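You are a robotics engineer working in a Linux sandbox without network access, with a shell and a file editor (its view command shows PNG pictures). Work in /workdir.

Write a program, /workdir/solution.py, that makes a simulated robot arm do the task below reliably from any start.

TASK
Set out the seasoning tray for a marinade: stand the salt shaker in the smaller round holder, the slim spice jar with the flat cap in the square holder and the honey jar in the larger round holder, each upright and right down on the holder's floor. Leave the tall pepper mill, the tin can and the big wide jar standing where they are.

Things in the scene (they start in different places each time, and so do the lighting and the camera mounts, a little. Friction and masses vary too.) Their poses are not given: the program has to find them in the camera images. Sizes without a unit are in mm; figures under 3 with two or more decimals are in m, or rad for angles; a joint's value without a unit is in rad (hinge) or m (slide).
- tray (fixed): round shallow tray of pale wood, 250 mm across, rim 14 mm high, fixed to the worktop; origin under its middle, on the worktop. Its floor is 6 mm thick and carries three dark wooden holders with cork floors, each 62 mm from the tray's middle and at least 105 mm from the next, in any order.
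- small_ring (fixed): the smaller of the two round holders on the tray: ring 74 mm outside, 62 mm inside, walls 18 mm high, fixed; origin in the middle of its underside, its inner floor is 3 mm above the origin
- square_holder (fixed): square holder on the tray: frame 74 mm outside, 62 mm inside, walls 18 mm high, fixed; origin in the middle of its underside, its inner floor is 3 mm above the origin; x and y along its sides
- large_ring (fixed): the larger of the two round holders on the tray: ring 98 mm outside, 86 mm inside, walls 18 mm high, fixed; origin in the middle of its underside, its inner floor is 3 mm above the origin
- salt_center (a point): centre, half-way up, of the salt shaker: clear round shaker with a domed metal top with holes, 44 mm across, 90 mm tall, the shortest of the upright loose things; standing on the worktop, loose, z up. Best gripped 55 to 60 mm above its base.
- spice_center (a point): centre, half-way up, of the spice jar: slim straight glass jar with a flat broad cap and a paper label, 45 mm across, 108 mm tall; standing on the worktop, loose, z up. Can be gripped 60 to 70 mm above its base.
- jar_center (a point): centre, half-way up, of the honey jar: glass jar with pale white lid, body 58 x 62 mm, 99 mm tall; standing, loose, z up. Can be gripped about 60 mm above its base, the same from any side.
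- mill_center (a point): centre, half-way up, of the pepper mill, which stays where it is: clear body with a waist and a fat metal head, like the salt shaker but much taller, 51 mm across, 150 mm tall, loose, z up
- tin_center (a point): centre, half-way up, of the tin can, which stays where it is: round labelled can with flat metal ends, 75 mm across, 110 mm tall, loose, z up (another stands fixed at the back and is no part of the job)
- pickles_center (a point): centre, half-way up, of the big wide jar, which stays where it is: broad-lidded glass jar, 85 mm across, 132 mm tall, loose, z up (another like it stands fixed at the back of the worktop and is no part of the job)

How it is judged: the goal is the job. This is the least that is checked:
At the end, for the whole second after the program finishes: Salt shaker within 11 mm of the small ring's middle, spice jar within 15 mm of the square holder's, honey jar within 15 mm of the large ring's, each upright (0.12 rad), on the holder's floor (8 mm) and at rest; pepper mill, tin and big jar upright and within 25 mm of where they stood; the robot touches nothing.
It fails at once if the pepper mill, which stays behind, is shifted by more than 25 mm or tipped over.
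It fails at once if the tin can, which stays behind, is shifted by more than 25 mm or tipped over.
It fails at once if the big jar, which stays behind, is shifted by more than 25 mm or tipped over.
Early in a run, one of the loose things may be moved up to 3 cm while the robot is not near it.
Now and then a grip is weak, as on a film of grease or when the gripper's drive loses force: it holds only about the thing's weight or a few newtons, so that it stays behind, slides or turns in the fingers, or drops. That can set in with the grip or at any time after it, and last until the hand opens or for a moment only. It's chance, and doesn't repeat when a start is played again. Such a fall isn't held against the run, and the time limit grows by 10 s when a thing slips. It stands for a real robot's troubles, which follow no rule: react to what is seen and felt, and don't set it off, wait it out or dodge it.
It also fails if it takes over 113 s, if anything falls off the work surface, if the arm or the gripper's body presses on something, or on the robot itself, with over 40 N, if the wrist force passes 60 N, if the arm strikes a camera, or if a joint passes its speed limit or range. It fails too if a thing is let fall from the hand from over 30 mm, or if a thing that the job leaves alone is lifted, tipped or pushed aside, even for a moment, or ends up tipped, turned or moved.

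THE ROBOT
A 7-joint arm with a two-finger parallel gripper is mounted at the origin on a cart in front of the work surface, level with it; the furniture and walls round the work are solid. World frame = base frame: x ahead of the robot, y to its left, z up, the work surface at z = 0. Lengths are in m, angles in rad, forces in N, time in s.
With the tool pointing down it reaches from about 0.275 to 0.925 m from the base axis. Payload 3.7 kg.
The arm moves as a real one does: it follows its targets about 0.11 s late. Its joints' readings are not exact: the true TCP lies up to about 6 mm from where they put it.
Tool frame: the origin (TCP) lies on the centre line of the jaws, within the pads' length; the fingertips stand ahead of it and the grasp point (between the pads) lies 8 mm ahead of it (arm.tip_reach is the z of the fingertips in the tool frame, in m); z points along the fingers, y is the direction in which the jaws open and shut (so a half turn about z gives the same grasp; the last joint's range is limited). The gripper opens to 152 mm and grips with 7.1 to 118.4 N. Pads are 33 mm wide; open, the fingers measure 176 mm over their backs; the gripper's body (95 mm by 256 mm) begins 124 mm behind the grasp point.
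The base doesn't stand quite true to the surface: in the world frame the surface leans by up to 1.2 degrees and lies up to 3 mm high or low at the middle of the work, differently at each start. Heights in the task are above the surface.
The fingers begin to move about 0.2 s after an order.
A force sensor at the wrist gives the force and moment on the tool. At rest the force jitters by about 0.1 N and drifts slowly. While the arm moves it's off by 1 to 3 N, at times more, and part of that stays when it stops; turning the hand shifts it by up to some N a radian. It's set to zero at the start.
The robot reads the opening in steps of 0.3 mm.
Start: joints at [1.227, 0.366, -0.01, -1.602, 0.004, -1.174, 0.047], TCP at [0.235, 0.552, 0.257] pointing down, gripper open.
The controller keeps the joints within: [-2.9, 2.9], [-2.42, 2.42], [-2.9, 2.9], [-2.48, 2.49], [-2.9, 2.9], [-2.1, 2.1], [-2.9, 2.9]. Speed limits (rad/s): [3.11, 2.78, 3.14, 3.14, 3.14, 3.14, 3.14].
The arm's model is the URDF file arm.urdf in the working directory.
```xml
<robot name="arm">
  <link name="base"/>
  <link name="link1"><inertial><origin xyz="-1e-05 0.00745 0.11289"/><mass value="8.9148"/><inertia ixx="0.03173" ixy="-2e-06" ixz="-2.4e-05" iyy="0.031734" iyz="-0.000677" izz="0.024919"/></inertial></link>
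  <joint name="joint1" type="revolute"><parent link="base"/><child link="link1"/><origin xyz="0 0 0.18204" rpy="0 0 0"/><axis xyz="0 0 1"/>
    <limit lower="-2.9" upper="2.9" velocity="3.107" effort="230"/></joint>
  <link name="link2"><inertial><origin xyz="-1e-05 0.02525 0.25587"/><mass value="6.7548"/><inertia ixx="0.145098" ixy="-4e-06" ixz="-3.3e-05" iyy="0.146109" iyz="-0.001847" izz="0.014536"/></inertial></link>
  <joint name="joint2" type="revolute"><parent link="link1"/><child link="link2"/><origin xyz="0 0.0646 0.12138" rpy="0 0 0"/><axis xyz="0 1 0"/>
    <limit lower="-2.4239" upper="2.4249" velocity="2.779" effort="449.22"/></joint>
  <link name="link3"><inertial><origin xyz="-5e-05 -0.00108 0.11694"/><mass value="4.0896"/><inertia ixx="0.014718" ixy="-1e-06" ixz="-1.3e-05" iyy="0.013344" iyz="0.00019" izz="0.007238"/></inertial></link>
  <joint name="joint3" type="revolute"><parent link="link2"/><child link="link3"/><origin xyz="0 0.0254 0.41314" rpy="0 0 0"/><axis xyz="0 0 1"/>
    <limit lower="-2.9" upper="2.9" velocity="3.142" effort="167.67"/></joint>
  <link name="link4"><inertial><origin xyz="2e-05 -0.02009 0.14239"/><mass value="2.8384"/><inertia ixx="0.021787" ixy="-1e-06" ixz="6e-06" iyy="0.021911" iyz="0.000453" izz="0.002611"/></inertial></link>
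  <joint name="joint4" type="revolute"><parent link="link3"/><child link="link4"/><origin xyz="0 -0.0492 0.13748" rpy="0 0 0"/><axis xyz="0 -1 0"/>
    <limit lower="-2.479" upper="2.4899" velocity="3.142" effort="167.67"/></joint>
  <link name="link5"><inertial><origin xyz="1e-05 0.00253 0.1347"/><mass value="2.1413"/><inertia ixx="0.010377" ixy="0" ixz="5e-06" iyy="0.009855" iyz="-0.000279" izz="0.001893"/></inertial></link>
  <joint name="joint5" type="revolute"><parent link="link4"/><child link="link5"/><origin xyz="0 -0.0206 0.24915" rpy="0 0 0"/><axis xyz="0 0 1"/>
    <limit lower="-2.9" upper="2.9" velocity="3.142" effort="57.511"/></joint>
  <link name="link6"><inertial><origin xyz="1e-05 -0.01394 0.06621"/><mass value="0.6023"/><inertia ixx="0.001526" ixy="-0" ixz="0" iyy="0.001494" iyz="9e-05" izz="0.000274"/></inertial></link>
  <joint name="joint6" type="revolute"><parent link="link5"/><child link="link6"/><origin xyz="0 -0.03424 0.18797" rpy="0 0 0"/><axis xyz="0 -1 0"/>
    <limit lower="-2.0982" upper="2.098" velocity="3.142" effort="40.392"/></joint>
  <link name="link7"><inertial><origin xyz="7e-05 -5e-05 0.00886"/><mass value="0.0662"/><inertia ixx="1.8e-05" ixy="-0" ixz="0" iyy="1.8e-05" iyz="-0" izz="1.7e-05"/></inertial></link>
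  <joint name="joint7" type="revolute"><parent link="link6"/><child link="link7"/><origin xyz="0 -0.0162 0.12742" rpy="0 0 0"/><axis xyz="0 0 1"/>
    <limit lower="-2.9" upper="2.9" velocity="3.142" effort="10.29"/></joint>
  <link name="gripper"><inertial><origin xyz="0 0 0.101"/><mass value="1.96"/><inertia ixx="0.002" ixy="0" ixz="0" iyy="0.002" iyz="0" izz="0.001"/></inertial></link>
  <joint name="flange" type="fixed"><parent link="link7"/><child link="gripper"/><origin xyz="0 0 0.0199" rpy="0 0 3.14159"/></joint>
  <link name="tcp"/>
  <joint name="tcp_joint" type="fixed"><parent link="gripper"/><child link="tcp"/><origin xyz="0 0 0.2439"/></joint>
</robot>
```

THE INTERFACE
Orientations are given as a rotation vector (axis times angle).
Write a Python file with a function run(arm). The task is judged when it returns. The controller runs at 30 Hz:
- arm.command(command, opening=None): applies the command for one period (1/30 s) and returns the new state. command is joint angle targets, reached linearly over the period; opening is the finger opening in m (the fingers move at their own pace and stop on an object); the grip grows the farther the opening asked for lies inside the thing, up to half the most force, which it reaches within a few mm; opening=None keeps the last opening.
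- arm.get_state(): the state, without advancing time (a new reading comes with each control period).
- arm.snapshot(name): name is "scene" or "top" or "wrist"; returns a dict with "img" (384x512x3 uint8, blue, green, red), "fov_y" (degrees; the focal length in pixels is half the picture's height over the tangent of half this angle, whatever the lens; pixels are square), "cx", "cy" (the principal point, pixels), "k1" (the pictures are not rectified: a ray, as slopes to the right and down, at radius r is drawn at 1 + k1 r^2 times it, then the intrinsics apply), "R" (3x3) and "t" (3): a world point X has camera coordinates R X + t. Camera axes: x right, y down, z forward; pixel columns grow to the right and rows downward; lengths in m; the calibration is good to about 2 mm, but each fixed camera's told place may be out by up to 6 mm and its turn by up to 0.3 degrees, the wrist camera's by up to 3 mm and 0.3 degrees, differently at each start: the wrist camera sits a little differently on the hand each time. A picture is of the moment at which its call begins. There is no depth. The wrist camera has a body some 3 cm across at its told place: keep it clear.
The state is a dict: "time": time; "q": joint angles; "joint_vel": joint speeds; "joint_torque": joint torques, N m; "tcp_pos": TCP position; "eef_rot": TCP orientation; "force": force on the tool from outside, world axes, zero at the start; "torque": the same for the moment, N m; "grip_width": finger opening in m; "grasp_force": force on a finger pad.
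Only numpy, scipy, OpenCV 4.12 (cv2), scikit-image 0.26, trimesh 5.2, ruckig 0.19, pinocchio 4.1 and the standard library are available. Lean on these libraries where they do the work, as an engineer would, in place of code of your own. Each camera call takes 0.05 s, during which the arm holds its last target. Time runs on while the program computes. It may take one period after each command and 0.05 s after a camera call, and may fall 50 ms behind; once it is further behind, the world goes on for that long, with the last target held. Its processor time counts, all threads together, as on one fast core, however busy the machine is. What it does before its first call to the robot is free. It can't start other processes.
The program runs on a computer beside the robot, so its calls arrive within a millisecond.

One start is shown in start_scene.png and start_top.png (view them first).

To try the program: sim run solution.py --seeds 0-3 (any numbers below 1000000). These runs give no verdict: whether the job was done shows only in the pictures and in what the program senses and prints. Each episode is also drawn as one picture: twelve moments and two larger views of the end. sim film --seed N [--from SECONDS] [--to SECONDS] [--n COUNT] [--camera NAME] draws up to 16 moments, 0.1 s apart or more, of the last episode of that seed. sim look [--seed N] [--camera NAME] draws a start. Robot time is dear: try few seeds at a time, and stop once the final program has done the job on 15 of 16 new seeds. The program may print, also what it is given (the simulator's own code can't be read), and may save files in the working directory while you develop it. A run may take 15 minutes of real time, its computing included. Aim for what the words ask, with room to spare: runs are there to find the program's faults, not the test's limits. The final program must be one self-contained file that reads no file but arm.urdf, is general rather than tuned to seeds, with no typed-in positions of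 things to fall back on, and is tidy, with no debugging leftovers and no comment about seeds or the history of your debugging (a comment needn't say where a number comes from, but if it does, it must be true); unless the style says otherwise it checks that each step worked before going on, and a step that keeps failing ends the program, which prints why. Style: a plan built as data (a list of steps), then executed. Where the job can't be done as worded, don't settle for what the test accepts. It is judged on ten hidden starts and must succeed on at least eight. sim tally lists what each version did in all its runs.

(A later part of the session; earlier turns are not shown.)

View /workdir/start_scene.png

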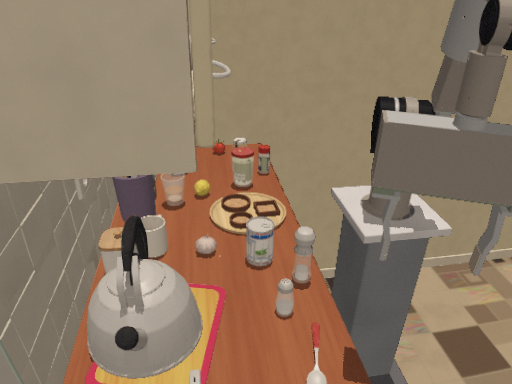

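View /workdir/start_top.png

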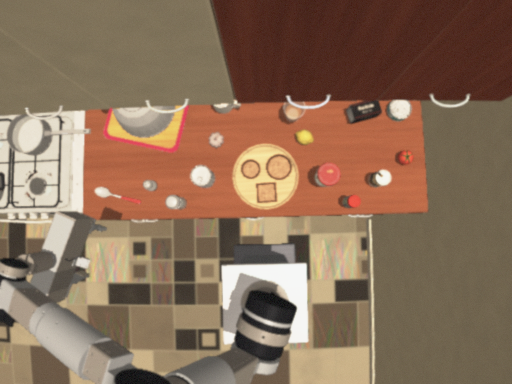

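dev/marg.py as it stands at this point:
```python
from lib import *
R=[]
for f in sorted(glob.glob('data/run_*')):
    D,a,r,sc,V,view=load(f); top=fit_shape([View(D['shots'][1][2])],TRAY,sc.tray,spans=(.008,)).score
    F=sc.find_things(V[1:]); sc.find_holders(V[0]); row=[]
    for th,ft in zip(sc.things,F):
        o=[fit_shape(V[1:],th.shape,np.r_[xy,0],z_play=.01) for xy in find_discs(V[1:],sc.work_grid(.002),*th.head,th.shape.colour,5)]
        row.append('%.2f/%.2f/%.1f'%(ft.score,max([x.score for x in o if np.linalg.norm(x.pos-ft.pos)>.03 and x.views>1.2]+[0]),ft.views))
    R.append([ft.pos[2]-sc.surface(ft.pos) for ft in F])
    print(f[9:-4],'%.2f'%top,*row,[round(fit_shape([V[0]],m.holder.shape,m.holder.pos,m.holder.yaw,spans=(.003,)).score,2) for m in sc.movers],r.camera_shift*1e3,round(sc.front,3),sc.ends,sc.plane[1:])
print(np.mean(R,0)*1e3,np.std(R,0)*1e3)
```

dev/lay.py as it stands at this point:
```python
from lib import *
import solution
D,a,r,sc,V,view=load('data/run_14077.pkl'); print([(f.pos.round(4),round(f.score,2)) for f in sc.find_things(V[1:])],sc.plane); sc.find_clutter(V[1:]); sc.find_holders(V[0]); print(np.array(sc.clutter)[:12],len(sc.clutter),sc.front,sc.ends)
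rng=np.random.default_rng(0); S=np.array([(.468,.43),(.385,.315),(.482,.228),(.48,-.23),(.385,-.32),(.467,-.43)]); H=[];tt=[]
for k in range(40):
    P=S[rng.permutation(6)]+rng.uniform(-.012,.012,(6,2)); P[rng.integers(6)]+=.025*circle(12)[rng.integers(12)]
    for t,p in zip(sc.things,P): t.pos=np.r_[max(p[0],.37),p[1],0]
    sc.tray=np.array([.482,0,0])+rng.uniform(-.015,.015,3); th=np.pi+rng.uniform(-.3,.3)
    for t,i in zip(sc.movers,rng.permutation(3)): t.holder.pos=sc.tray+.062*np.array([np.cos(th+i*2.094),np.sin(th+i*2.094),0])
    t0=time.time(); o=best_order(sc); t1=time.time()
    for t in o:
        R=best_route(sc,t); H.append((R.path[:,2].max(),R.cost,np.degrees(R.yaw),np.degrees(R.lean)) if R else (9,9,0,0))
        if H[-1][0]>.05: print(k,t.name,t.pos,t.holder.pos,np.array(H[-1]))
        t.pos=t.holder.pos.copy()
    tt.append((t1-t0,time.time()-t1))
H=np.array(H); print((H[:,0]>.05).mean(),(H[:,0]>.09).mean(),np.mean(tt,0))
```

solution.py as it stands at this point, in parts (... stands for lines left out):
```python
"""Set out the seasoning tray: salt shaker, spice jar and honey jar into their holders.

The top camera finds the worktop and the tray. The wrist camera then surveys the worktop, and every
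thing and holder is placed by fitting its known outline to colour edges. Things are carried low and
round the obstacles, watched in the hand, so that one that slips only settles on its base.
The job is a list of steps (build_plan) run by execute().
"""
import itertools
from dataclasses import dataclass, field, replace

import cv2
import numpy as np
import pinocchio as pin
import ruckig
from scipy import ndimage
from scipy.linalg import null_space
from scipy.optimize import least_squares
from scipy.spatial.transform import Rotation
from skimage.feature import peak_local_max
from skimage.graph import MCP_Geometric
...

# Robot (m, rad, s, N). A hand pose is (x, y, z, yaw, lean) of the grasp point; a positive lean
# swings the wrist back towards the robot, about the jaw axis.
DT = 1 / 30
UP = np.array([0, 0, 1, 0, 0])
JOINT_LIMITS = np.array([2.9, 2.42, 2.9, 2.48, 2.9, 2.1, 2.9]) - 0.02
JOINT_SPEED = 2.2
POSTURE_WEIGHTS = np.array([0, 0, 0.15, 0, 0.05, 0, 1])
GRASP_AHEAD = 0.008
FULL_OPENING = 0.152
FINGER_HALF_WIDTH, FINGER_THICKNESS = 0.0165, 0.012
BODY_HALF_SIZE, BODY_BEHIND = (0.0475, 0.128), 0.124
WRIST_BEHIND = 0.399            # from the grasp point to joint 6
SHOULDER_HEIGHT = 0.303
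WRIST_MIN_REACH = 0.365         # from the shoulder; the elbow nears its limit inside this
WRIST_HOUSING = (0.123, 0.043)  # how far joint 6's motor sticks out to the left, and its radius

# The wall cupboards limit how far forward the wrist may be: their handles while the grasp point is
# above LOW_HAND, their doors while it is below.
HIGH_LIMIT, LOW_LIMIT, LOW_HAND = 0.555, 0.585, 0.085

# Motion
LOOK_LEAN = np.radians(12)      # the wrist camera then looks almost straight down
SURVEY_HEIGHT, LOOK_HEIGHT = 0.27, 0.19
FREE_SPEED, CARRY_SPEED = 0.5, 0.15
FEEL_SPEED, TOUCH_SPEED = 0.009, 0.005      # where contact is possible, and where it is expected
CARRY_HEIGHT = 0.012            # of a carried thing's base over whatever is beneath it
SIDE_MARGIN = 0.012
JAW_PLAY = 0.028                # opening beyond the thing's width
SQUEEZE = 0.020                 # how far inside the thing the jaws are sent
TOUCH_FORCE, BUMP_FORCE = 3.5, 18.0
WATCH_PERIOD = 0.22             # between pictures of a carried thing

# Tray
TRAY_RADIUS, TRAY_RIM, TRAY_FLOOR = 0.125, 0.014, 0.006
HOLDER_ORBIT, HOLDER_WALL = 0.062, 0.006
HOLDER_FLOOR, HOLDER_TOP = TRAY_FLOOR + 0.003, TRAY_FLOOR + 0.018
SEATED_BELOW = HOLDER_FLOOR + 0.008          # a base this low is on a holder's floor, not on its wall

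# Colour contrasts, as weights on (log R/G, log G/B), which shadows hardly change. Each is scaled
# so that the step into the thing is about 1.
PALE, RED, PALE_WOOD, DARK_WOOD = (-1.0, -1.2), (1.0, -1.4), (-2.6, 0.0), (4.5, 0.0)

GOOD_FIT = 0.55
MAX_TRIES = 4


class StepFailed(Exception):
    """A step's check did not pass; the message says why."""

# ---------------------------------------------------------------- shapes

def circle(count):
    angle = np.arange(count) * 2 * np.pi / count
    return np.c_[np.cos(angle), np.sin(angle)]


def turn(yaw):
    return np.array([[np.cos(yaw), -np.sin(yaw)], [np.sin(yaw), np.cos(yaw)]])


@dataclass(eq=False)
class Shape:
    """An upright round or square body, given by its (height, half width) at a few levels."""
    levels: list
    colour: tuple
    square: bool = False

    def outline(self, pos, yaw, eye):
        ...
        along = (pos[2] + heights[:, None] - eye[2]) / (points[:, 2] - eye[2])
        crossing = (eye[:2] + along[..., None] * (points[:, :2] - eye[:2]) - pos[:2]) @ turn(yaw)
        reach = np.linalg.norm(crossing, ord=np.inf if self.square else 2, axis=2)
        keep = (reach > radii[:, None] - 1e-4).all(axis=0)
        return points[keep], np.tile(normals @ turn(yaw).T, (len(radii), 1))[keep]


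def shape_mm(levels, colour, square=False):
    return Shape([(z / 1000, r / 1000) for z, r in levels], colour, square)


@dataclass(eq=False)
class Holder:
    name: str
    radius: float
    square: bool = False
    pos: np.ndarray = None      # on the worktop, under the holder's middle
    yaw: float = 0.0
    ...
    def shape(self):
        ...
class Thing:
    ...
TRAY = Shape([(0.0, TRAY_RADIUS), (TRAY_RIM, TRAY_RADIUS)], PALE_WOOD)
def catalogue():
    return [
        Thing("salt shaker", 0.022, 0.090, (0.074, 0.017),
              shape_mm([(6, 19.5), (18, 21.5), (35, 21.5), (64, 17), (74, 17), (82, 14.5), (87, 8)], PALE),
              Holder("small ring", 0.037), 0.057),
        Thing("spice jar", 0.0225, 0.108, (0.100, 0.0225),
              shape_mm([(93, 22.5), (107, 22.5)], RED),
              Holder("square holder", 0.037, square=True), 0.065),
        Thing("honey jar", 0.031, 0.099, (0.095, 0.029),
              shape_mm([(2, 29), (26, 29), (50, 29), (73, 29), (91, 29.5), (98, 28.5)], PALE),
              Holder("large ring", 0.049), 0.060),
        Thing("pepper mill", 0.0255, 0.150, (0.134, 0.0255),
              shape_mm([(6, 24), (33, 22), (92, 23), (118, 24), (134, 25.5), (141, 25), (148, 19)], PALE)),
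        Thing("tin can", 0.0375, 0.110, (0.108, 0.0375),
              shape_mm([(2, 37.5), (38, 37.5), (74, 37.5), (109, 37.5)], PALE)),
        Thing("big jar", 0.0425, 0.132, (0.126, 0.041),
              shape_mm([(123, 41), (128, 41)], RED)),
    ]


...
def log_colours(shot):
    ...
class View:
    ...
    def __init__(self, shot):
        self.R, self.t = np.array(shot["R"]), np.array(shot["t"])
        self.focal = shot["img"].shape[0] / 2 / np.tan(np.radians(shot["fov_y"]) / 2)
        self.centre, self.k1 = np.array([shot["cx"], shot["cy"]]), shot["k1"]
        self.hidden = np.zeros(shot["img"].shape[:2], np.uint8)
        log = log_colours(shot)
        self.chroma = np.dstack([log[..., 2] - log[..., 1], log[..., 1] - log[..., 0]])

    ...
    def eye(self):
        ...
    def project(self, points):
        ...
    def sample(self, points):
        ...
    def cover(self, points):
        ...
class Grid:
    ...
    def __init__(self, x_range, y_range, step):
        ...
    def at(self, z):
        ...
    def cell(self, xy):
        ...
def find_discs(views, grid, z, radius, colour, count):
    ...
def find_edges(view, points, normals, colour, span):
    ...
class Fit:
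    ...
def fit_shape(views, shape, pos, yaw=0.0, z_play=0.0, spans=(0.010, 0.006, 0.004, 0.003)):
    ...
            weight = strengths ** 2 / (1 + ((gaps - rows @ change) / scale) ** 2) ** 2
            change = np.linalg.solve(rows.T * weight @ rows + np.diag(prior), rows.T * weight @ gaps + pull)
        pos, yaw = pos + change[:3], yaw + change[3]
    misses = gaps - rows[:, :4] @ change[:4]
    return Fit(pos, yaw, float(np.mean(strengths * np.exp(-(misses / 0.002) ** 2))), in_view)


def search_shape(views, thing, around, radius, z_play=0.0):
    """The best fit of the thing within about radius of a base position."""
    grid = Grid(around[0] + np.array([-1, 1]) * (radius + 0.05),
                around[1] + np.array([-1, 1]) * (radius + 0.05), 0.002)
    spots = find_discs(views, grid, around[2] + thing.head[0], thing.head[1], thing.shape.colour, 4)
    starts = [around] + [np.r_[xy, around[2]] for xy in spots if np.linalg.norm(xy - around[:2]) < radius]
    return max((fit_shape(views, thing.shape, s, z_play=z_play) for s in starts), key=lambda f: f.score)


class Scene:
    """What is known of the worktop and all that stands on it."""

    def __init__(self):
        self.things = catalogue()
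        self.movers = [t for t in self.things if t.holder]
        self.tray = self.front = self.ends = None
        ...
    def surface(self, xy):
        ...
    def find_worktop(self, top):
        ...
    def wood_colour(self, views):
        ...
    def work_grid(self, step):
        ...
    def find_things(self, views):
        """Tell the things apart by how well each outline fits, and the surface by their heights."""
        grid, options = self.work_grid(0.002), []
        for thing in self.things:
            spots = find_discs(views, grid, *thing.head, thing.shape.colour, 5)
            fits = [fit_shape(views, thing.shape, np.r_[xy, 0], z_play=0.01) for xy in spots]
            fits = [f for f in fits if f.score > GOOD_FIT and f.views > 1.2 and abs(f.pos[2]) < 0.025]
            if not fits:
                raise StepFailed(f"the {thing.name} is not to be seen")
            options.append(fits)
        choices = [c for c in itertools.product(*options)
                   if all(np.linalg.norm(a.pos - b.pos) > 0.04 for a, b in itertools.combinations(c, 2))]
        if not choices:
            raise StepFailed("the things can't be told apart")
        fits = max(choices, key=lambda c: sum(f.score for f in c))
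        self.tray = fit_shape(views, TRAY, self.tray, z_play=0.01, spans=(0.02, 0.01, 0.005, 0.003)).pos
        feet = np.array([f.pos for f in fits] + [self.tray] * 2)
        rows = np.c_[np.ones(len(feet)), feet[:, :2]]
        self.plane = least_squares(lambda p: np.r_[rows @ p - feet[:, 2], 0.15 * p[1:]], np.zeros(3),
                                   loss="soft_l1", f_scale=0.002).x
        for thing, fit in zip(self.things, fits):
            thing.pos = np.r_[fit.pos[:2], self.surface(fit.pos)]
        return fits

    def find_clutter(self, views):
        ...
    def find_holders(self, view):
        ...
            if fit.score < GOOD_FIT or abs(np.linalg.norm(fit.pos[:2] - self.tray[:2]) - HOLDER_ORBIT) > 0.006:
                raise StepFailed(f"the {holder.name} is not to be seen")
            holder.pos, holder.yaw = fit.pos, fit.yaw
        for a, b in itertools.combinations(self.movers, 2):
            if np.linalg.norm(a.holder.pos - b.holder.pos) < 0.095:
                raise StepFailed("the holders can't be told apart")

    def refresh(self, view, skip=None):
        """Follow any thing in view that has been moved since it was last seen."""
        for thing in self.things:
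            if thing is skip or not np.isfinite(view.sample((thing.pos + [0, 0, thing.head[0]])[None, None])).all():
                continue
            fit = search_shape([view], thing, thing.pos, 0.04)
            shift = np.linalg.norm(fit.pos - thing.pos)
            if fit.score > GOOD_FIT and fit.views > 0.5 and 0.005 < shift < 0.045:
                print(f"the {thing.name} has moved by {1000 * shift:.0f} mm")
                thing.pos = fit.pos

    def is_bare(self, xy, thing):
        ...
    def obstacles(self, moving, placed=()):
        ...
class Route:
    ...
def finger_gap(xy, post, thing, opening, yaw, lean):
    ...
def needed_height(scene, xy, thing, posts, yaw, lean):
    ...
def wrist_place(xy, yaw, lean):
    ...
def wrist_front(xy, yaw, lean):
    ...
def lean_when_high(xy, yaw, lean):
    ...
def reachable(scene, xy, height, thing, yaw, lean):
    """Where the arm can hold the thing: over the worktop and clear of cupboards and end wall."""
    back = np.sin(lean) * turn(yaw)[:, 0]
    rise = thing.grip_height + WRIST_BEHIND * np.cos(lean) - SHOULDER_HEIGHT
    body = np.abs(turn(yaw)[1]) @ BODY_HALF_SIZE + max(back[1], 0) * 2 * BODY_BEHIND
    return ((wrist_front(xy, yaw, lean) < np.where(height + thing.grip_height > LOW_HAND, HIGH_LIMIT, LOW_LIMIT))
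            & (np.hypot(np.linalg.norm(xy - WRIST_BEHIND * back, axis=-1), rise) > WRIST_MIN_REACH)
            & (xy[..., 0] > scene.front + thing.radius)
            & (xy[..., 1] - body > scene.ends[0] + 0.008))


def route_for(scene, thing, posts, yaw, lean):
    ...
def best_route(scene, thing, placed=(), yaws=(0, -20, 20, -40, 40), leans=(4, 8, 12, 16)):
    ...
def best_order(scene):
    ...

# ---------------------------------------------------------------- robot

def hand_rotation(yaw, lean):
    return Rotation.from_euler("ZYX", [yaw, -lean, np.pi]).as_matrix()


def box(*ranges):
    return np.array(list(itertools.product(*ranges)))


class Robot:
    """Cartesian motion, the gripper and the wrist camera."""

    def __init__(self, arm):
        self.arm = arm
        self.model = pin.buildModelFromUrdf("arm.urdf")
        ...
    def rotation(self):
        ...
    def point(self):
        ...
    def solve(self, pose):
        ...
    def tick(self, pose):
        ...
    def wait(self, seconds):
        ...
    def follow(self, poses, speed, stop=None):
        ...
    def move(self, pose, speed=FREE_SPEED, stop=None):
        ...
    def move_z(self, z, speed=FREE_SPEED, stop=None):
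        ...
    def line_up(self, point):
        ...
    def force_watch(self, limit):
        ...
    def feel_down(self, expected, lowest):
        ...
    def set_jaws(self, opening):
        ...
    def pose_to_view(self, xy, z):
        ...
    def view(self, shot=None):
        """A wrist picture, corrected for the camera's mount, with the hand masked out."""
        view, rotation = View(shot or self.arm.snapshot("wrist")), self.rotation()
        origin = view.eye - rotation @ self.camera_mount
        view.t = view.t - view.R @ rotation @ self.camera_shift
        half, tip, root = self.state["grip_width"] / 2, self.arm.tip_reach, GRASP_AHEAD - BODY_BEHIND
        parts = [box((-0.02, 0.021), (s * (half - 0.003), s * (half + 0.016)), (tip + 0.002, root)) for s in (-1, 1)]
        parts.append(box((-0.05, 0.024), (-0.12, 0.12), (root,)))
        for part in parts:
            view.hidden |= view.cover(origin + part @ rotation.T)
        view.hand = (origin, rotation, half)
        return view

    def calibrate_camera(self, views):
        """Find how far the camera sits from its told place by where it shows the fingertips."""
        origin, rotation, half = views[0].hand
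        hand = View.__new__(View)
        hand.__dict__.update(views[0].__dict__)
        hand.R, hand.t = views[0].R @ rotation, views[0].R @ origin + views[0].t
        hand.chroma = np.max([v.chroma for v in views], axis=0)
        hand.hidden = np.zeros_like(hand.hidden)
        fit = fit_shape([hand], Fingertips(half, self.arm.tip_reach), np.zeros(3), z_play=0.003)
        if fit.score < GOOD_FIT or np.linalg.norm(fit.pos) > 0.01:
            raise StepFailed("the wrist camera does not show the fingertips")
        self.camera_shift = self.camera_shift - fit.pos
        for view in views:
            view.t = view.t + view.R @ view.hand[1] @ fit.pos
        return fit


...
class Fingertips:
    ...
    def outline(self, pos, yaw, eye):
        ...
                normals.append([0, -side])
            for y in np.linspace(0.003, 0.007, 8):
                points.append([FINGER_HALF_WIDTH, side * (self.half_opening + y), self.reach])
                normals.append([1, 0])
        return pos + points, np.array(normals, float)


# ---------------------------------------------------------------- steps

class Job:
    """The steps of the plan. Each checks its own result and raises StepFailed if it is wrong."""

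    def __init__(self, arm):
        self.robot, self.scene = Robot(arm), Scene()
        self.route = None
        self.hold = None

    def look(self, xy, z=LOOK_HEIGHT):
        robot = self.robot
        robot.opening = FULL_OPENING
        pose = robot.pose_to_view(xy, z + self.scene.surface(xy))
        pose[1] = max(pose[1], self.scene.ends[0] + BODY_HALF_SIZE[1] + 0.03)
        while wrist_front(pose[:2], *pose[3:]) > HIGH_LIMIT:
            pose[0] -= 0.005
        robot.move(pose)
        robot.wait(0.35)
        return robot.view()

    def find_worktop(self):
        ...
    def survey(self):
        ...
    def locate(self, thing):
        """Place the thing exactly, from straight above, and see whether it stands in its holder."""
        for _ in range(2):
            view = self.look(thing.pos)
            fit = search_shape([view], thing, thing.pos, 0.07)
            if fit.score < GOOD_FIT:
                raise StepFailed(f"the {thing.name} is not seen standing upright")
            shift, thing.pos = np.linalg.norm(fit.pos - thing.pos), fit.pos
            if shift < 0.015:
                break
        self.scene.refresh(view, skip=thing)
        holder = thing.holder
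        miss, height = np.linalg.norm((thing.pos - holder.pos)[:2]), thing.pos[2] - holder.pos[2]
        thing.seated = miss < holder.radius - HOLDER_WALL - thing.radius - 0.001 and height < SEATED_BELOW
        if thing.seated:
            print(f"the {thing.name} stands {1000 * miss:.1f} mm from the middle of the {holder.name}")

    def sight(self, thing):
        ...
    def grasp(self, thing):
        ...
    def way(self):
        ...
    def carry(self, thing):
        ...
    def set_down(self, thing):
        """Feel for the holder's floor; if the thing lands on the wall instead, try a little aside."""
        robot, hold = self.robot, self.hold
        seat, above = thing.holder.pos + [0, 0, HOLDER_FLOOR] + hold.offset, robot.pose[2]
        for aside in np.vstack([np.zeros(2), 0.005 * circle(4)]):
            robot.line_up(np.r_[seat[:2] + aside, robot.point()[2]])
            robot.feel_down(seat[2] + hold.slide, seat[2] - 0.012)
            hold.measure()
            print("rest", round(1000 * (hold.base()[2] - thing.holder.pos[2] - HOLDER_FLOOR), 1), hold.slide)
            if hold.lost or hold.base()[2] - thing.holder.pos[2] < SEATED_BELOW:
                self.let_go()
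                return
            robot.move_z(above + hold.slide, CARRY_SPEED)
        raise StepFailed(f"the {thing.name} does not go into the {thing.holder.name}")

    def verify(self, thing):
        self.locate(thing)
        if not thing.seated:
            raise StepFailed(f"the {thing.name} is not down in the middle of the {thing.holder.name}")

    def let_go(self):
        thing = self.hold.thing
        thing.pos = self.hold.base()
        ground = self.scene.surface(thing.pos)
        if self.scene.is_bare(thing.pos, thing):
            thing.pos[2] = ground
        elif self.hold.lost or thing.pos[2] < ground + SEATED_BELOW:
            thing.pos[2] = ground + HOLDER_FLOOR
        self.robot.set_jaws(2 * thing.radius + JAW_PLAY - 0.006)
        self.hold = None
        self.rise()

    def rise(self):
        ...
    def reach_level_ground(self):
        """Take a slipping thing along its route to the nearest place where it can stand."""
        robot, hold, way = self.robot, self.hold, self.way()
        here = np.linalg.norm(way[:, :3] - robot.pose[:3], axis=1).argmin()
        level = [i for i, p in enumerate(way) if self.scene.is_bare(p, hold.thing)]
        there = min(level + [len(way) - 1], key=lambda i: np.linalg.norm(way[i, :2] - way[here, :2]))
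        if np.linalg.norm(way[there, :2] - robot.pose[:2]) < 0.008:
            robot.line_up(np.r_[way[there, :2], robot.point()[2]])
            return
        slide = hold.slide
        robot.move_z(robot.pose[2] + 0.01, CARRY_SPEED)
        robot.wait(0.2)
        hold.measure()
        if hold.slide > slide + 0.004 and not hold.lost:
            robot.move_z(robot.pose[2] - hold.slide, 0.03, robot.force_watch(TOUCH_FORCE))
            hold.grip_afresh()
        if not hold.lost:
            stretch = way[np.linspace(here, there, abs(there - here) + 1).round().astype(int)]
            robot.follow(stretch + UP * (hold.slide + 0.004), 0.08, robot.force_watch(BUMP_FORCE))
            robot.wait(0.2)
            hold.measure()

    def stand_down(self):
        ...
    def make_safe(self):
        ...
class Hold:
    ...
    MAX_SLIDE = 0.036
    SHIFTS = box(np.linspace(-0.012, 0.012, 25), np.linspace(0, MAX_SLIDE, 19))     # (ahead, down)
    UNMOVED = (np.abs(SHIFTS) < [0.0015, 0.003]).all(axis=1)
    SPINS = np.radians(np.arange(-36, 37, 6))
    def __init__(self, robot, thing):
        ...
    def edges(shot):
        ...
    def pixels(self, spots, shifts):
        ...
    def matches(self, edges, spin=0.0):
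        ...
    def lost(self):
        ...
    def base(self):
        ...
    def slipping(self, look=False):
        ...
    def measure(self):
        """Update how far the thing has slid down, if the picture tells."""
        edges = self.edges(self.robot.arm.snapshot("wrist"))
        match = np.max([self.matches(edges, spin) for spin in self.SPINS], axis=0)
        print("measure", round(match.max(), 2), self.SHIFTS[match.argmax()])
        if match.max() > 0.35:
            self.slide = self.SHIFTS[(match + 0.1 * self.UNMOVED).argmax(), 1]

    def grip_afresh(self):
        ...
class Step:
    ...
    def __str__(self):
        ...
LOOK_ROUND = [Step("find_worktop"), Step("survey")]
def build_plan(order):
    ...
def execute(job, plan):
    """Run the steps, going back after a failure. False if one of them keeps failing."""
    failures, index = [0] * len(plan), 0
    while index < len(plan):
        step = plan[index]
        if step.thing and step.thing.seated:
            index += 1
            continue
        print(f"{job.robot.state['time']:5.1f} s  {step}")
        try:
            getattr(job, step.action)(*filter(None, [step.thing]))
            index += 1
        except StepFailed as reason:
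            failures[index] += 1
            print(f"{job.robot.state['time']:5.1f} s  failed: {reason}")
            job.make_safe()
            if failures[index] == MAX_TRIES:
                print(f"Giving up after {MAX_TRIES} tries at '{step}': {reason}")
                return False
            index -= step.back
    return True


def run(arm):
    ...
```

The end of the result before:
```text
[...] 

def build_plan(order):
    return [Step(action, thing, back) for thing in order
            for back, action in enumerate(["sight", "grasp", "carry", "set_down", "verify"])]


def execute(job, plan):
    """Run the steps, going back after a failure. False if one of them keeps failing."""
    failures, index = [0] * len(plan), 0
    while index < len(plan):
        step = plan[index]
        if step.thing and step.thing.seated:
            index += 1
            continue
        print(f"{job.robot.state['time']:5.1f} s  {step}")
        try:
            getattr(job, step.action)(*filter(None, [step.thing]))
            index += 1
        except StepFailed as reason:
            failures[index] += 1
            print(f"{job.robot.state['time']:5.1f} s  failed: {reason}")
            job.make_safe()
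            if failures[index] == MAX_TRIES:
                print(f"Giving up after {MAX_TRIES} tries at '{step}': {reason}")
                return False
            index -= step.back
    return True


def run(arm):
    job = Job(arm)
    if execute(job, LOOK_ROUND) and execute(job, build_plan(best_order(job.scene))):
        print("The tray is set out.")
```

```bash
cd /workdir; python3 - <<'E'
exec(open('dev/ed.py').read())
rep("import itertools\nfrom dataclasses import dataclass, field, replace","import copy\nimport itertools\nfrom dataclasses import dataclass")
rep("""round the obstacles, watched in the hand, so that one that slips only settles on its base.
The job is a list of steps (build_plan) run by execute().""","""round the obstacles where there is room, and watched in the hand; one that slips is stood down and
taken again. The job is a list of steps (LOOK_ROUND, then build_plan) run by execute().""")
rep("(6, 19.5), (18, 21.5), (35, 21.5), (64, 17), (74, 17), (82, 14.5), (87, 8)","(4, 19), (16, 20.5), (35, 21.5), (64, 17), (76, 18), (82, 16), (87, 8)")
rep("(0.074, 0.017)","(0.076, 0.0175)")
rep("(6, 24), (33, 22), (92, 23), (118, 24), (134, 25.5), (141, 25), (148, 19)","(8, 25), (33, 23), (92, 24), (118, 24), (134, 25.5), (141, 23.5), (148, 19)")
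rep("GOOD_FIT = 0.55","GOOD_FIT = 0.52")
rep("SURVEY_HEIGHT, LOOK_HEIGHT = 0.27, 0.19","SURVEY_HEIGHT, LOOK_HEIGHT = 0.27, 0.20")
rep("scene.ends[0] + 0.008))","scene.ends[0] + 0.018))")
rep("def shape_mm(levels, colour, square=False):\n    return Shape([(z / 1000, r / 1000) for z, r in levels], colour, square)","def shape_mm(levels, colour):\n    return Shape([(z / 1000, r / 1000) for z, r in levels], colour)")
rep("""Each is scaled
# so that the step into the thing is about 1.""","""Each rises from
# the surroundings into the thing; a rise of 0.5 counts as a clear edge.""")
rep("POSTURE_WEIGHTS = np.array([0, 0, 0.15, 0, 0.05, 0, 1])","POSTURE_WEIGHTS = np.array([0, 0, 0.15, 0, 0.05, 0, 1])     # for the use of the spare joint")
between("def search_shape(","class Scene:","")
rep("    def refresh(self, view, skip=None):",'''    def find_again(self, view, thing, radius):
        """The best fit of the thing within radius of its last place, other things' places apart."""
        extent = np.array([-1, 1]) * (radius + 0.05)
        grid = Grid(thing.pos[0] + extent, thing.pos[1] + extent, 0.002)
        spots = find_discs([view], grid, thing.pos[2] + thing.head[0], thing.head[1], thing.shape.colour, 4)
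        others = np.array([t.pos[:2] for t in self.things if t is not thing])
        starts = [np.r_[xy, thing.pos[2]] for xy in spots
                  if np.linalg.norm(xy - thing.pos[:2]) < radius and np.linalg.norm(others - xy, axis=1).min() > 0.04]
        return max((fit_shape([view], thing.shape, s) for s in [thing.pos] + starts), key=lambda f: f.score)

    def refresh(self, view, skip=None):''')
rep("search_shape([view], thing, thing.pos, 0.04)","self.find_again(view, thing, 0.04)")
rep("search_shape([view], thing, thing.pos, 0.07)","self.scene.find_again(view, thing, 0.07)")
rep("""        hand = View.__new__(View)
        hand.__dict__.update(views[0].__dict__)
""","""        hand = copy.copy(views[0])
""")
rep("""        origin, rotation, half = views[0].hand
""","""        origin, rotation = views[0].tool
""")
rep("Fingertips(half, self.arm.tip_reach)","Fingertips(FULL_OPENING / 2, self.arm.tip_reach)")
rep("        hand.chroma = np.max(","        # Only the grey fingers stay colourless in every picture.\n        hand.chroma = np.max(")
rep("view.hand = (origin, rotation, half)","view.tool = (origin, rotation)")
rep("""view.R @ view.hand[1] @ fit.pos
        return fit
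""","""view.R @ view.tool[1] @ fit.pos
""")
rep("""        log = log_colours(shot)
        self.chroma""","""        self.tool = None        # of a wrist picture: the tool frame's origin and rotation
        log = log_colours(shot)
        self.chroma""")
rep("        return fits\n","")
i=s.index("@dataclass\nclass Fingertips"); j=s.index("# ---------------------------------------------------------------- steps")
F=s[i:j]; s=s[:i]+s[j:]; rep("def shape_mm(",F+"def shape_mm(")
B='def box(*ranges):\n    return np.array(list(itertools.product(*ranges)))\n\n\n'
rep(B,""); rep("def turn(yaw):",B+"def turn(yaw):")
rep("""            print("rest", round(1000 * (hold.base()[2] - thing.holder.pos[2] - HOLDER_FLOOR), 1), hold.slide)\n""","")
rep("""        print("measure", round(match.max(), 2), self.SHIFTS[match.argmax()])\n""","")
rep("""            robot.move_z(robot.pose[2] - hold.slide, 0.03, robot.force_watch(TOUCH_FORCE))
""","""            # It stayed behind, so it rests on something: slide the fingers back down and grip again.
            robot.feel_down(robot.point()[2] - 0.01, robot.point()[2] - hold.slide)
""")
rep("(hold.slide + 0.004), 0.08,","(hold.slide + 0.004), 0.06,")
rep("""    def look(self, xy, z=LOOK_HEIGHT):
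""","""    def look(self, xy, z=LOOK_HEIGHT):
        \"\"\"A wrist picture from over xy, or as near to that as the cupboards and the end wall allow.\"\"\"
""")
rep("""    def let_go(self):
""","""    def let_go(self):
        \"\"\"Open the hand and raise it, noting where the thing should now stand.\"\"\"
""")
rep("""            job.make_safe()
            if failures""","""            try:
                job.make_safe()
            except StepFailed as trouble:
                print(f"Giving up at '{step}': {trouble}")
                return False
            if failures""")
rep("""        miss, height = np""","""        miss, height = np""")
save()
E
sed -i 's/F=sc.find_things(V\[1:\]);/sc.find_things(V[1:]); F=[fit_shape(V[1:],t.shape,t.pos,z_play=.01) for t in sc.things];/' dev/marg.py; python3 dev/marg.py | cut -c1-130
sed -i 's/print(\[(f.pos.round(4),round(f.score,2)) for f in sc.find_things(V\[1:\])\],sc.plane)/sc.find_things(V[1:])/' dev/lay.py; python3 dev/lay.py | tail -7; sed -n 335,700p solution.py; awk 'length>120' solution.py
```

```text
1036 0.55 0.71/0.29/3.8 0.91/0.13/2.4 0.83/0.43/2.4 0.81/0.33/2.6 0.81/0.22/3.3 0.89/0.10/1.7 [0.75, 0.91, 0.83] [ 1.2761  1.2807 
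10755 0.55 0.77/0.48/3.0 0.94/0.21/3.0 0.89/0.34/2.0 0.85/0.43/3.4 0.90/0.26/2.6 0.95/0.19/2.0 [0.72, 0.87, 0.75] [0.6313 0.1847 0
11468 0.43 0.71/0.48/3.0 0.89/0.12/3.3 0.81/0.32/2.4 0.80/0.41/1.9 0.80/0.18/2.5 0.89/0.17/3.0 [0.84, 0.76, 0.82] [ 0.343  -1.4578
14077 0.63 0.80/0.49/2.3 0.95/0.14/2.3 0.74/0.41/2.4 0.70/0.41/3.3 0.82/0.20/3.5 0.92/0.18/1.9 [0.87, 0.96, 0.8] [-0.0411 -0.5589 
14583 0.75 0.66/0.21/3.7 0.87/0.18/3.0 0.77/0.42/3.4 0.84/0.37/2.2 0.81/0.22/2.6 0.91/0.20/1.9 [0.82, 0.9, 0.79] [-0.8478 -0.713  
14789 0.74 0.84/0.32/2.1 0.94/0.23/3.0 0.82/0.36/3.4 0.78/0.40/2.6 0.81/0.21/2.3 0.92/0.20/2.9 [0.72, 0.82, 0.78] [-2.386  -1.5096
20889 0.56 0.80/0.46/2.3 0.92/0.13/2.1 0.82/0.35/2.8 0.75/0.37/2.5 0.85/0.23/3.5 0.91/0.00/3.0 [0.86, 0.7, 0.74] [-0.5699 -2.1569 
22745 0.41 0.69/0.31/2.9 0.93/0.12/3.0 0.80/0.36/3.6 0.87/0.34/3.3 0.83/0.24/2.4 0.91/0.11/1.6 [0.8, 0.92, 0.81] [ 1.8324 -1.2578 
6441 0.51 0.71/0.46/3.0 0.94/0.13/3.0 0.82/0.39/3.4 0.89/0.36/2.2 0.89/0.22/2.6 0.91/0.12/3.0 [0.71, 0.83, 0.88] [ 1.9053 -2.0582 
7810 0.49 0.88/0.47/2.0 0.96/0.12/2.1 0.84/0.32/3.4 0.81/0.40/3.4 0.88/0.20/2.2 0.91/0.10/2.8 [0.79, 0.94, 0.85] [-0.8476 -0.3358 
8598 0.49 0.70/0.35/3.3 0.84/0.13/3.3 0.77/0.34/2.3 0.77/0.41/2.5 0.80/0.18/2.6 0.88/0.10/1.8 [0.82, 0.95, 0.81] [ 0.3741 -0.1869 
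[ 0.7328 -0.6928  0.259  -0.721   1.3464  1.2454] [1.1837 0.5013 1.066  1.0165 1.4814 0.8656]
 [ 0.646   0.56    0.0119  0.0175]] 50 0.33200000000000013 [-0.64   0.696]
3 salt shaker [ 0.4598 -0.4194  0.    ] [ 0.5109  0.0619 -0.0001] [ 0.0658  1.6077  0.     16.    ]
13 salt shaker [0.4794 0.4301 0.    ] [ 0.5095  0.0531 -0.0023] [ 0.0664  1.4049  0.     12.    ]
19 salt shaker [ 0.4691 -0.419   0.    ] [0.5202 0.0444 0.0023] [ 0.0658  1.5582  0.     16.    ]
25 salt shaker [ 0.4673 -0.4373  0.    ] [ 0.4192  0.0071 -0.0058] [0.122  1.5484 0.     4.    ]
34 salt shaker [ 0.4755 -0.4388  0.    ] [0.5167 0.0493 0.002 ] [0.122 1.603 0.    8.   ]
0.041666666666666664 0.016666666666666666 [0.6907 0.5382]
        patches, _ = ndimage.label(np.linalg.norm(chroma - self.wood_colour([top]), axis=2) < 0.15)
        wood = grid.xy[patches == np.bincount(patches[patches > 0]).argmax()]
        wood = wood[wood[:, 0] < self.tray[0] + TRAY_RADIUS]
        self.front = np.percentile(wood[:, 0], 0.5)
        self.ends = np.percentile(wood[:, 1], [0.2, 99.8])

    def wood_colour(self, views):
        ring = np.c_[self.tray[:2] + (TRAY_RADIUS + 0.02) * circle(90), np.zeros(90)]
        return np.nanmedian(np.vstack([v.sample(ring[None])[0] for v in views]), axis=0)

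    def work_grid(self, step):
        return Grid((self.front, self.tray[0] + TRAY_RADIUS + 0.05), self.ends + [0.02, -0.02], step)

    def find_things(self, views):
        """Tell the things apart by how well each outline fits, and the surface by their heights."""
        grid, options = self.work_grid(0.002), []
        for thing in self.things:
            spots = find_discs(views, grid, *thing.head, thing.shape.colour, 5)
            fits = [fit_shape(views, thing.shape, np.r_[xy, 0], z_play=0.01) for xy in spots]
            fits = [f for f in fits if f.score > GOOD_FIT and f.views > 1.2 and abs(f.pos[2]) < 0.025]
            if not fits:
                raise StepFailed(f"the {thing.name} is not to be seen")
            options.append(fits)
        choices = [c for c in itertools.product(*options)
                   if all(np.linalg.norm(a.pos - b.pos) > 0.04 for a, b in itertools.combinations(c, 2))]
        if not choices:
            raise StepFailed("the things can't be told apart")
        fits = max(choices, key=lambda c: sum(f.score for f in c))
        self.tray = fit_shape(views, TRAY, self.tray, z_play=0.01, spans=(0.02, 0.01, 0.005, 0.003)).pos
        feet = np.array([f.pos for f in fits] + [self.tray] * 2)
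        rows = np.c_[np.ones(len(feet)), feet[:, :2]]
        self.plane = least_squares(lambda p: np.r_[rows @ p - feet[:, 2], 0.15 * p[1:]], np.zeros(3),
                                   loss="soft_l1", f_scale=0.002).x
        for thing, fit in zip(self.things, fits):
            thing.pos = np.r_[fit.pos[:2], self.surface(fit.pos)]

    def find_clutter(self, views):
        """Cover with upright cylinders whatever else is not bare wood, taking it as tall as wide."""
        grid, wood = self.work_grid(0.002), self.wood_colour(views)
        points = grid.at(0.015)
        points[..., 2] += self.plane[0] + grid.xy @ self.plane[1:]
        bare = np.linalg.norm(grid.xy - self.tray[:2], axis=2) < TRAY_RADIUS + 0.015
        odd = np.zeros_like(bare)
        for view in views:
            known = view.hidden.copy()
            for thing in self.things:
                rim = (thing.radius + 0.006) * circle(24)
                known |= view.cover(thing.pos + np.vstack([np.c_[rim, np.full(24, z)] for z in (0, thing.height)]))
            difference = np.linalg.norm(view.sample(points) - wood, axis=2)
            bare |= difference < 0.22
            odd |= (difference >= 0.22) & (cv2.remap(known, view.project(points), None, cv2.INTER_NEAREST) == 0)
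        depth = ndimage.distance_transform_edt(odd & ~bare & (grid.xy[..., 0] > self.front + 0.015)) * grid.step
        self.clutter = []
        while depth.max() > 0.003:
            radius, middle = depth.max(), grid.xy[np.unravel_index(depth.argmax(), depth.shape)]
            self.clutter.append((*middle, radius + 0.003, max(2.4 * radius - 0.004, 0.012)))
            depth[np.linalg.norm(grid.xy - middle, axis=2) < 1.25 * radius + 0.002] = 0

    def find_holders(self, view):
        base = np.r_[self.tray[:2], self.surface(self.tray)]
        self.tray = fit_shape([view], TRAY, base).pos
        for holder in (t.holder for t in self.movers):
            shape, guesses = holder.shape, []
            for xy in self.tray[:2] + HOLDER_ORBIT * circle(90):
                pos = np.r_[xy, self.surface(xy)]
                for yaw in np.arange(0, np.pi / 2, 0.13) if holder.square else [0.0]:
                    points, normals = shape.outline(pos, yaw, view.eye)
                    across = np.c_[normals, np.zeros(len(normals))] * 0.0035
                    inner, outer = view.sample(np.stack([points - across, points + across])) @ shape.colour
                    guesses.append((np.nan_to_num(np.clip(inner - outer, -0.6, 0.6)).mean(), pos, yaw))
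            guesses.sort(key=lambda g: -g[0])
            fit = max((fit_shape([view], shape, pos, yaw, spans=(0.005, 0.003, 0.003))
                       for _, pos, yaw in guesses[:6]), key=lambda f: f.score)
            if fit.score < GOOD_FIT or abs(np.linalg.norm(fit.pos[:2] - self.tray[:2]) - HOLDER_ORBIT) > 0.006:
                raise StepFailed(f"the {holder.name} is not to be seen")
            holder.pos, holder.yaw = fit.pos, fit.yaw
        for a, b in itertools.combinations(self.movers, 2):
            if np.linalg.norm(a.holder.pos - b.holder.pos) < 0.095:
                raise StepFailed("the holders can't be told apart")

    def find_again(self, view, thing, radius):
        """The best fit of the thing within radius of its last place, other things' places apart."""
        extent = np.array([-1, 1]) * (radius + 0.05)
        grid = Grid(thing.pos[0] + extent, thing.pos[1] + extent, 0.002)
        spots = find_discs([view], grid, thing.pos[2] + thing.head[0], thing.head[1], thing.shape.colour, 4)
        others = np.array([t.pos[:2] for t in self.things if t is not thing])
        starts = [np.r_[xy, thing.pos[2]] for xy in spots
                  if np.linalg.norm(xy - thing.pos[:2]) < radius and np.linalg.norm(others - xy, axis=1).min() > 0.04]
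        return max((fit_shape([view], thing.shape, s) for s in [thing.pos] + starts), key=lambda f: f.score)

    def refresh(self, view, skip=None):
        """Follow any thing in view that has been moved since it was last seen."""
        for thing in self.things:
            if thing is skip or not np.isfinite(view.sample((thing.pos + [0, 0, thing.head[0]])[None, None])).all():
                continue
            fit = self.find_again(view, thing, 0.04)
            shift = np.linalg.norm(fit.pos - thing.pos)
            if fit.score > GOOD_FIT and fit.views > 0.5 and 0.005 < shift < 0.045:
                print(f"the {thing.name} has moved by {1000 * shift:.0f} mm")
                thing.pos = fit.pos

    def is_bare(self, xy, thing):
        """Whether the thing could be stood on the open worktop at xy."""
        posts = np.vstack([self.obstacles(thing), [*self.tray[:2], TRAY_RADIUS, HOLDER_TOP]])
        return (np.linalg.norm(posts[:, :2] - xy[:2], axis=1) - posts[:, 2]).min() > thing.radius

    def obstacles(self, moving, placed=()):
        """Cylinders (x, y, radius, height) to keep clear of, with placed things put in their holders."""
        posts = list(self.clutter)
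        for thing in self.things:
            if thing is not moving:
                pos = thing.holder.pos if thing in placed else thing.pos
                posts.append((*pos[:2], thing.radius, thing.height + HOLDER_FLOOR * (thing in self.movers)))
        return np.array(posts)


# ---------------------------------------------------------------- routes

@dataclass
class Route:
    cost: float
    yaw: float
    lean: float
    path: np.ndarray            # x, y and the height of the thing's base over the worktop


def finger_gap(xy, post, thing, opening, yaw, lean):
    """Level distance from a cylinder to the fingers when the grasp point is over xy."""
    local = (post[:2] - xy) @ turn(yaw)
    sway = max(post[3] - thing.grip_height, 0) * np.tan(lean) / 2
    local[..., 0] += sway
    half = [FINGER_HALF_WIDTH + 0.004 + sway, opening / 2 + FINGER_THICKNESS + 0.002]
    return np.linalg.norm(np.maximum(np.abs(local) - half, 0), axis=-1) - post[2]


def needed_height(scene, xy, thing, posts, yaw, lean):
    """How high the thing's base must be to pass at xy, and how cramped it is there."""
    on_tray = np.linalg.norm(xy - scene.tray[:2], axis=-1) < TRAY_RADIUS + thing.radius + 0.005
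    height = np.where(on_tray, HOLDER_TOP + 0.009, CARRY_HEIGHT)
    cramped = np.zeros_like(height)
    for post in posts:
        gap = np.linalg.norm(xy - post[:2], axis=-1) - post[2] - thing.radius
        height = np.maximum(height, (gap < SIDE_MARGIN) * (post[3] + CARRY_HEIGHT))
        over_tips = post[3] - (thing.grip_height - 0.015)
        if over_tips > 0:
            tips = finger_gap(xy, post, thing, 2 * thing.radius, yaw, lean)
            height = np.maximum(height, (tips < SIDE_MARGIN) * (over_tips + CARRY_HEIGHT))
            cramped = np.maximum(cramped, np.clip(1 - np.minimum(gap, tips) / 0.04, 0, 1))
    return height, cramped


def wrist_place(xy, yaw, lean):
    """The wrist's position and the forearm's heading with the grasp point over xy.

    The arm's spare joint is spent on the heading: right of the robot it is turned towards straight
    ahead, or joint 6's motor would stick out towards the cupboards.
    """
    wrist = xy - WRIST_BEHIND * np.sin(lean) * turn(yaw)[:, 0]
    bearing = np.arctan2(wrist[..., 1], wrist[..., 0])
    return wrist, 0.7 * bearing + 0.3 * (np.hypot(bearing, 0.2) - 0.2)


def wrist_front(xy, yaw, lean):
    """The x of the foremost point of the wrist, allowing for the heading being met only in part."""
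    wrist, heading = wrist_place(xy, yaw, lean)
    length, radius = WRIST_HOUSING
    return wrist[..., 0] + length * np.maximum(-np.sin(1.4 * heading), 0) + radius


def lean_when_high(xy, yaw, lean):
    """The least lean, from this one up, with which the hand may be raised over xy."""
    while wrist_front(xy, yaw, lean) > HIGH_LIMIT and lean < 0.5:
        lean += 0.01
    return lean


def reachable(scene, xy, height, thing, yaw, lean):
    """Where the arm can hold the thing: over the worktop and clear of cupboards and end wall."""
    back = np.sin(lean) * turn(yaw)[:, 0]
    rise = thing.grip_height + WRIST_BEHIND * np.cos(lean) - SHOULDER_HEIGHT
    body = np.abs(turn(yaw)[1]) @ BODY_HALF_SIZE + max(back[1], 0) * 2 * BODY_BEHIND
    return ((wrist_front(xy, yaw, lean) < np.where(height + thing.grip_height > LOW_HAND, HIGH_LIMIT, LOW_LIMIT))
            & (np.hypot(np.linalg.norm(xy - WRIST_BEHIND * back, axis=-1), rise) > WRIST_MIN_REACH)
            & (xy[..., 0] > scene.front + thing.radius)
            & (xy[..., 1] - body > scene.ends[0] + 0.018))


def route_for(scene, thing, posts, yaw, lean):
    """The lowest, roomiest way to the holder with the hand held so, or None."""
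    start, goal = thing.pos[:2], thing.holder.pos[:2]
    room = min(finger_gap(xy, p, thing, 2 * thing.radius + JAW_PLAY, yaw, lean)
               for xy in (start, goal) for p in posts if p[3] > thing.grip_height - 0.02)
    if room < 0.004 or not reachable(scene, np.array([start, goal]), np.array([0, HOLDER_TOP]) + CARRY_HEIGHT,
                                     thing, yaw, lean).all():
        return None
    low, high = sorted([start[1], goal[1]])
    grid = Grid((scene.front, scene.tray[0] + TRAY_RADIUS), (low - 0.1, high + 0.1), 0.004)
    posts = posts[(posts[:, 1] > low - 0.25) & (posts[:, 1] < high + 0.25)]
    height, cramped = needed_height(scene, grid.xy, thing, posts, yaw, lean)
    near_edge = np.clip(1 - (grid.xy[..., 0] - scene.front - thing.radius) / 0.04, 0, 1)
    cost = 1 + 60 * (ndimage.maximum_filter(height, 2) - CARRY_HEIGHT) + 2 * cramped ** 2 + 6 * near_edge
    cost[~reachable(scene, grid.xy, height, thing, yaw, lean)] = 1000
    search = MCP_Geometric(cost)
    total = search.find_costs([grid.cell(start)], [grid.cell(goal)])[0][grid.cell(goal)] * grid.step
    cells = [grid.xy[c] for c in search.traceback(grid.cell(goal))]
    path = ndimage.gaussian_filter1d(np.array([start] * 9 + cells[1:-1] + [goal] * 9), 2, axis=0, mode="nearest")
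    height, _ = needed_height(scene, path, thing, posts, yaw, lean)
    run = np.r_[0, np.cumsum(np.linalg.norm(np.diff(path, axis=0), axis=1))]
    ramped = (height - np.maximum(np.abs(run - run[:, None]) - 0.008, 0)).max(axis=1)
    if (wrist_front(path, yaw, lean)[ramped + thing.grip_height > LOW_HAND + 0.02] > HIGH_LIMIT + 0.005).any():
        return None
    total += 30 * max(0.025 - room, 0) + 0.1 * abs(yaw) + 0.2 * lean
    return Route(total, yaw, lean, np.c_[path, ndimage.gaussian_filter1d(ramped, 1, mode="nearest")])


def best_route(scene, thing, placed=(), yaws=(0, -20, 20, -40, 40), leans=(4, 8, 12, 16)):
    posts = scene.obstacles(thing, placed)
    routes = [route_for(scene, thing, posts, *np.radians(pair)) for pair in itertools.product(yaws, leans)]
    return min(filter(None, routes), key=lambda r: r.cost, default=None)


def best_order(scene):
    """The order of the three things that keeps their routes lowest and shortest."""
    costs = {}
    for order in itertools.permutations(scene.movers):
        for i, thing in enumerate(order):
            key = (thing, frozenset(order[:i]))
            if key not in costs:
                route = best_route(scene, thing, order[:i], yaws=(0, -30, 30), leans=(6, 12))
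                costs[key] = route.cost if route else 10.0
    return min(itertools.permutations(scene.movers),
               key=lambda order: sum(costs[t, frozenset(order[:i])] for i, t in enumerate(order)))


# ---------------------------------------------------------------- robot

def hand_rotation(yaw, lean):
    return Rotation.from_euler("ZYX", [yaw, -lean, np.pi]).as_matrix()


class Robot:
    """Cartesian motion, the gripper and the wrist camera."""

    def __init__(self, arm):
        self.arm = arm
        self.model = pin.buildModelFromUrdf("arm.urdf")
        self.data, self.tcp = self.model.createData(), self.model.getFrameId("tcp")
        self.state = arm.get_state()
        self.q, self.opening = np.array(self.state["q"]), FULL_OPENING
        self.camera_shift = np.zeros(3)
        rotation = self.rotation()
        self.pose = np.r_[self.point(), np.arctan2(rotation[1, 0], rotation[0, 0]), 0.0]
        shot = arm.snapshot("wrist")
        self.camera_mount = rotation.T @ (View(shot).eye - self.state["tcp_pos"])

    def rotation(self):
        return Rotation.from_rotvec(self.state["eef_rot"]).as_matrix()

    def point(self):
        """The grasp point, by the joints' readings."""
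        return self.state["tcp_pos"] + GRASP_AHEAD * self.rotation()[:, 2]

    def solve(self, pose):
        """Joint angles for the pose, near the present ones."""
        rotation = hand_rotation(*pose[3:])
        target, q = pose[:3] - GRASP_AHEAD * rotation[:, 2], self.q.copy()
        posture = np.r_[np.zeros(6), wrist_place(pose[:2], *pose[3:])[1] - pose[3]]
        for step in range(3):
            jacobian = pin.computeFrameJacobian(self.model, self.data, q, self.tcp, pin.LOCAL_WORLD_ALIGNED)
            frame = pin.updateFramePlacement(self.model, self.data, self.tcp)
            error = np.r_[target - frame.translation, pin.log3(rotation @ frame.rotation.T)]
            q += np.linalg.pinv(jacobian) @ error
            if step == 0:
                spare = null_space(jacobian)[:, 0]
                swing = (POSTURE_WEIGHTS * spare) @ (posture - q) / (POSTURE_WEIGHTS @ spare ** 2)
                allowed = min(0.03, 8 * np.abs(pose - self.pose).max())
                q += spare * np.clip(swing, -allowed, allowed)
        if (np.abs(q) > JOINT_LIMITS).any():
            raise StepFailed("the hand can't reach that far")
        return q

    def tick(self, pose):
        """Command the pose, over more than one period if the joints need it."""
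        q = self.solve(pose)
        periods = 1 + int(np.abs(q - self.q).max() / (JOINT_SPEED * DT))
        for between in np.linspace(self.q, q, periods + 1)[1:]:
            self.state = self.arm.command(between, self.opening)
        self.q, self.pose = q, np.array(pose)

    def wait(self, seconds):
        for _ in range(round(seconds / DT)):
            self.tick(self.pose)

    def follow(self, poses, speed, stop=None):
        """Go along the poses, braking early if stop() comes true. True if the end was reached."""
        poses = np.vstack([self.pose, poses])
        run = np.r_[0, np.cumsum(np.linalg.norm(np.diff(poses, axis=0) * [1, 1, 1, 0.25, 0.4], axis=1) + 1e-9)]
        generator, wish, out = ruckig.Ruckig(1, DT), ruckig.InputParameter(1), ruckig.OutputParameter(1)
        wish.target_position, wish.max_velocity = [run[-1]], [speed]
        wish.max_acceleration, wish.max_jerk = [max(3 * speed, 0.5)], [8.0]
        stopped, result = False, ruckig.Result.Working
        while result == ruckig.Result.Working:
            result = generator.update(wish, out)
            out.pass_to_input(wish)
            self.tick(np.array([np.interp(out.new_position[0], run, column) for column in poses.T]))
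            if stop and not stopped and stop():
                stopped = True
                wish.control_interface = ruckig.ControlInterface.Velocity
                wish.max_acceleration, wish.max_jerk = [2.0], [30.0]
        return not stopped

    def move(self, pose, speed=FREE_SPEED, stop=None):
        return self.follow([pose], speed, stop)

    def move_z(self, z, speed=FREE_SPEED, stop=None):
        return self.move(np.r_[self.pose[:2], z, self.pose[3:]], speed, stop)

    def line_up(self, point):
        """Take out the servos' small lasting error, so that the grasp point reads as point."""
        for _ in range(2):
            self.wait(0.2)
            error = point - self.point()
            if np.abs(error).max() < 0.0007:
                break
            self.move(self.pose + np.r_[np.clip(error, -0.01, 0.01), 0, 0], 0.05)

    def force_watch(self, limit):
        """A test that comes true when the wrist force has changed by limit from now."""
        rest = np.array(self.state["force"])
        return lambda: np.linalg.norm(self.state["force"] - rest) > limit

    def feel_down(self, expected, lowest):
        """Creep down until the hand's load bears on something, slowest near the expected height."""
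        touched = self.force_watch(TOUCH_FORCE)
        while not touched() and self.point()[2] > lowest:
            speed = TOUCH_SPEED if abs(self.point()[2] - expected) < 0.005 else FEEL_SPEED
            self.tick(self.pose - UP * speed * DT)
        self.tick(self.pose + UP * 0.0012)
        self.wait(0.1)

    def set_jaws(self, opening):
        """Order the opening and wait until the fingers have come to rest."""
        self.opening = opening
        self.wait(0.3)
        for _ in range(20):
            before = self.state["grip_width"]
            self.wait(0.1)
            if abs(self.state["grip_width"] - before) < 0.0005:
                break

    def pose_to_view(self, xy, z):
        """The hand pose at height z that puts the wrist camera over xy."""
        rotation = hand_rotation(0, LOOK_LEAN)
        offset = rotation @ (self.camera_mount - [0, 0, GRASP_AHEAD])
        return np.r_[xy[:2] - offset[:2], z, 0, LOOK_LEAN]

    def view(self, shot=None):
        """A wrist picture, corrected for the camera's mount, with the hand masked out."""
        view, rotation = View(shot or self.arm.snapshot("wrist")), self.rotation()
        origin = view.eye - rotation @ self.camera_mount
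        view.t = view.t - view.R @ rotation @ self.camera_shift
        half, tip, root = self.state["grip_width"] / 2, self.arm.tip_reach, GRASP_AHEAD - BODY_BEHIND
        parts = [box((-0.02, 0.021), (s * (half - 0.003), s * (half + 0.016)), (tip + 0.002, root)) for s in (-1, 1)]
        parts.append(box((-0.05, 0.024), (-0.12, 0.12), (root,)))
        for part in parts:
            view.hidden |= view.cover(origin + part @ rotation.T)
```

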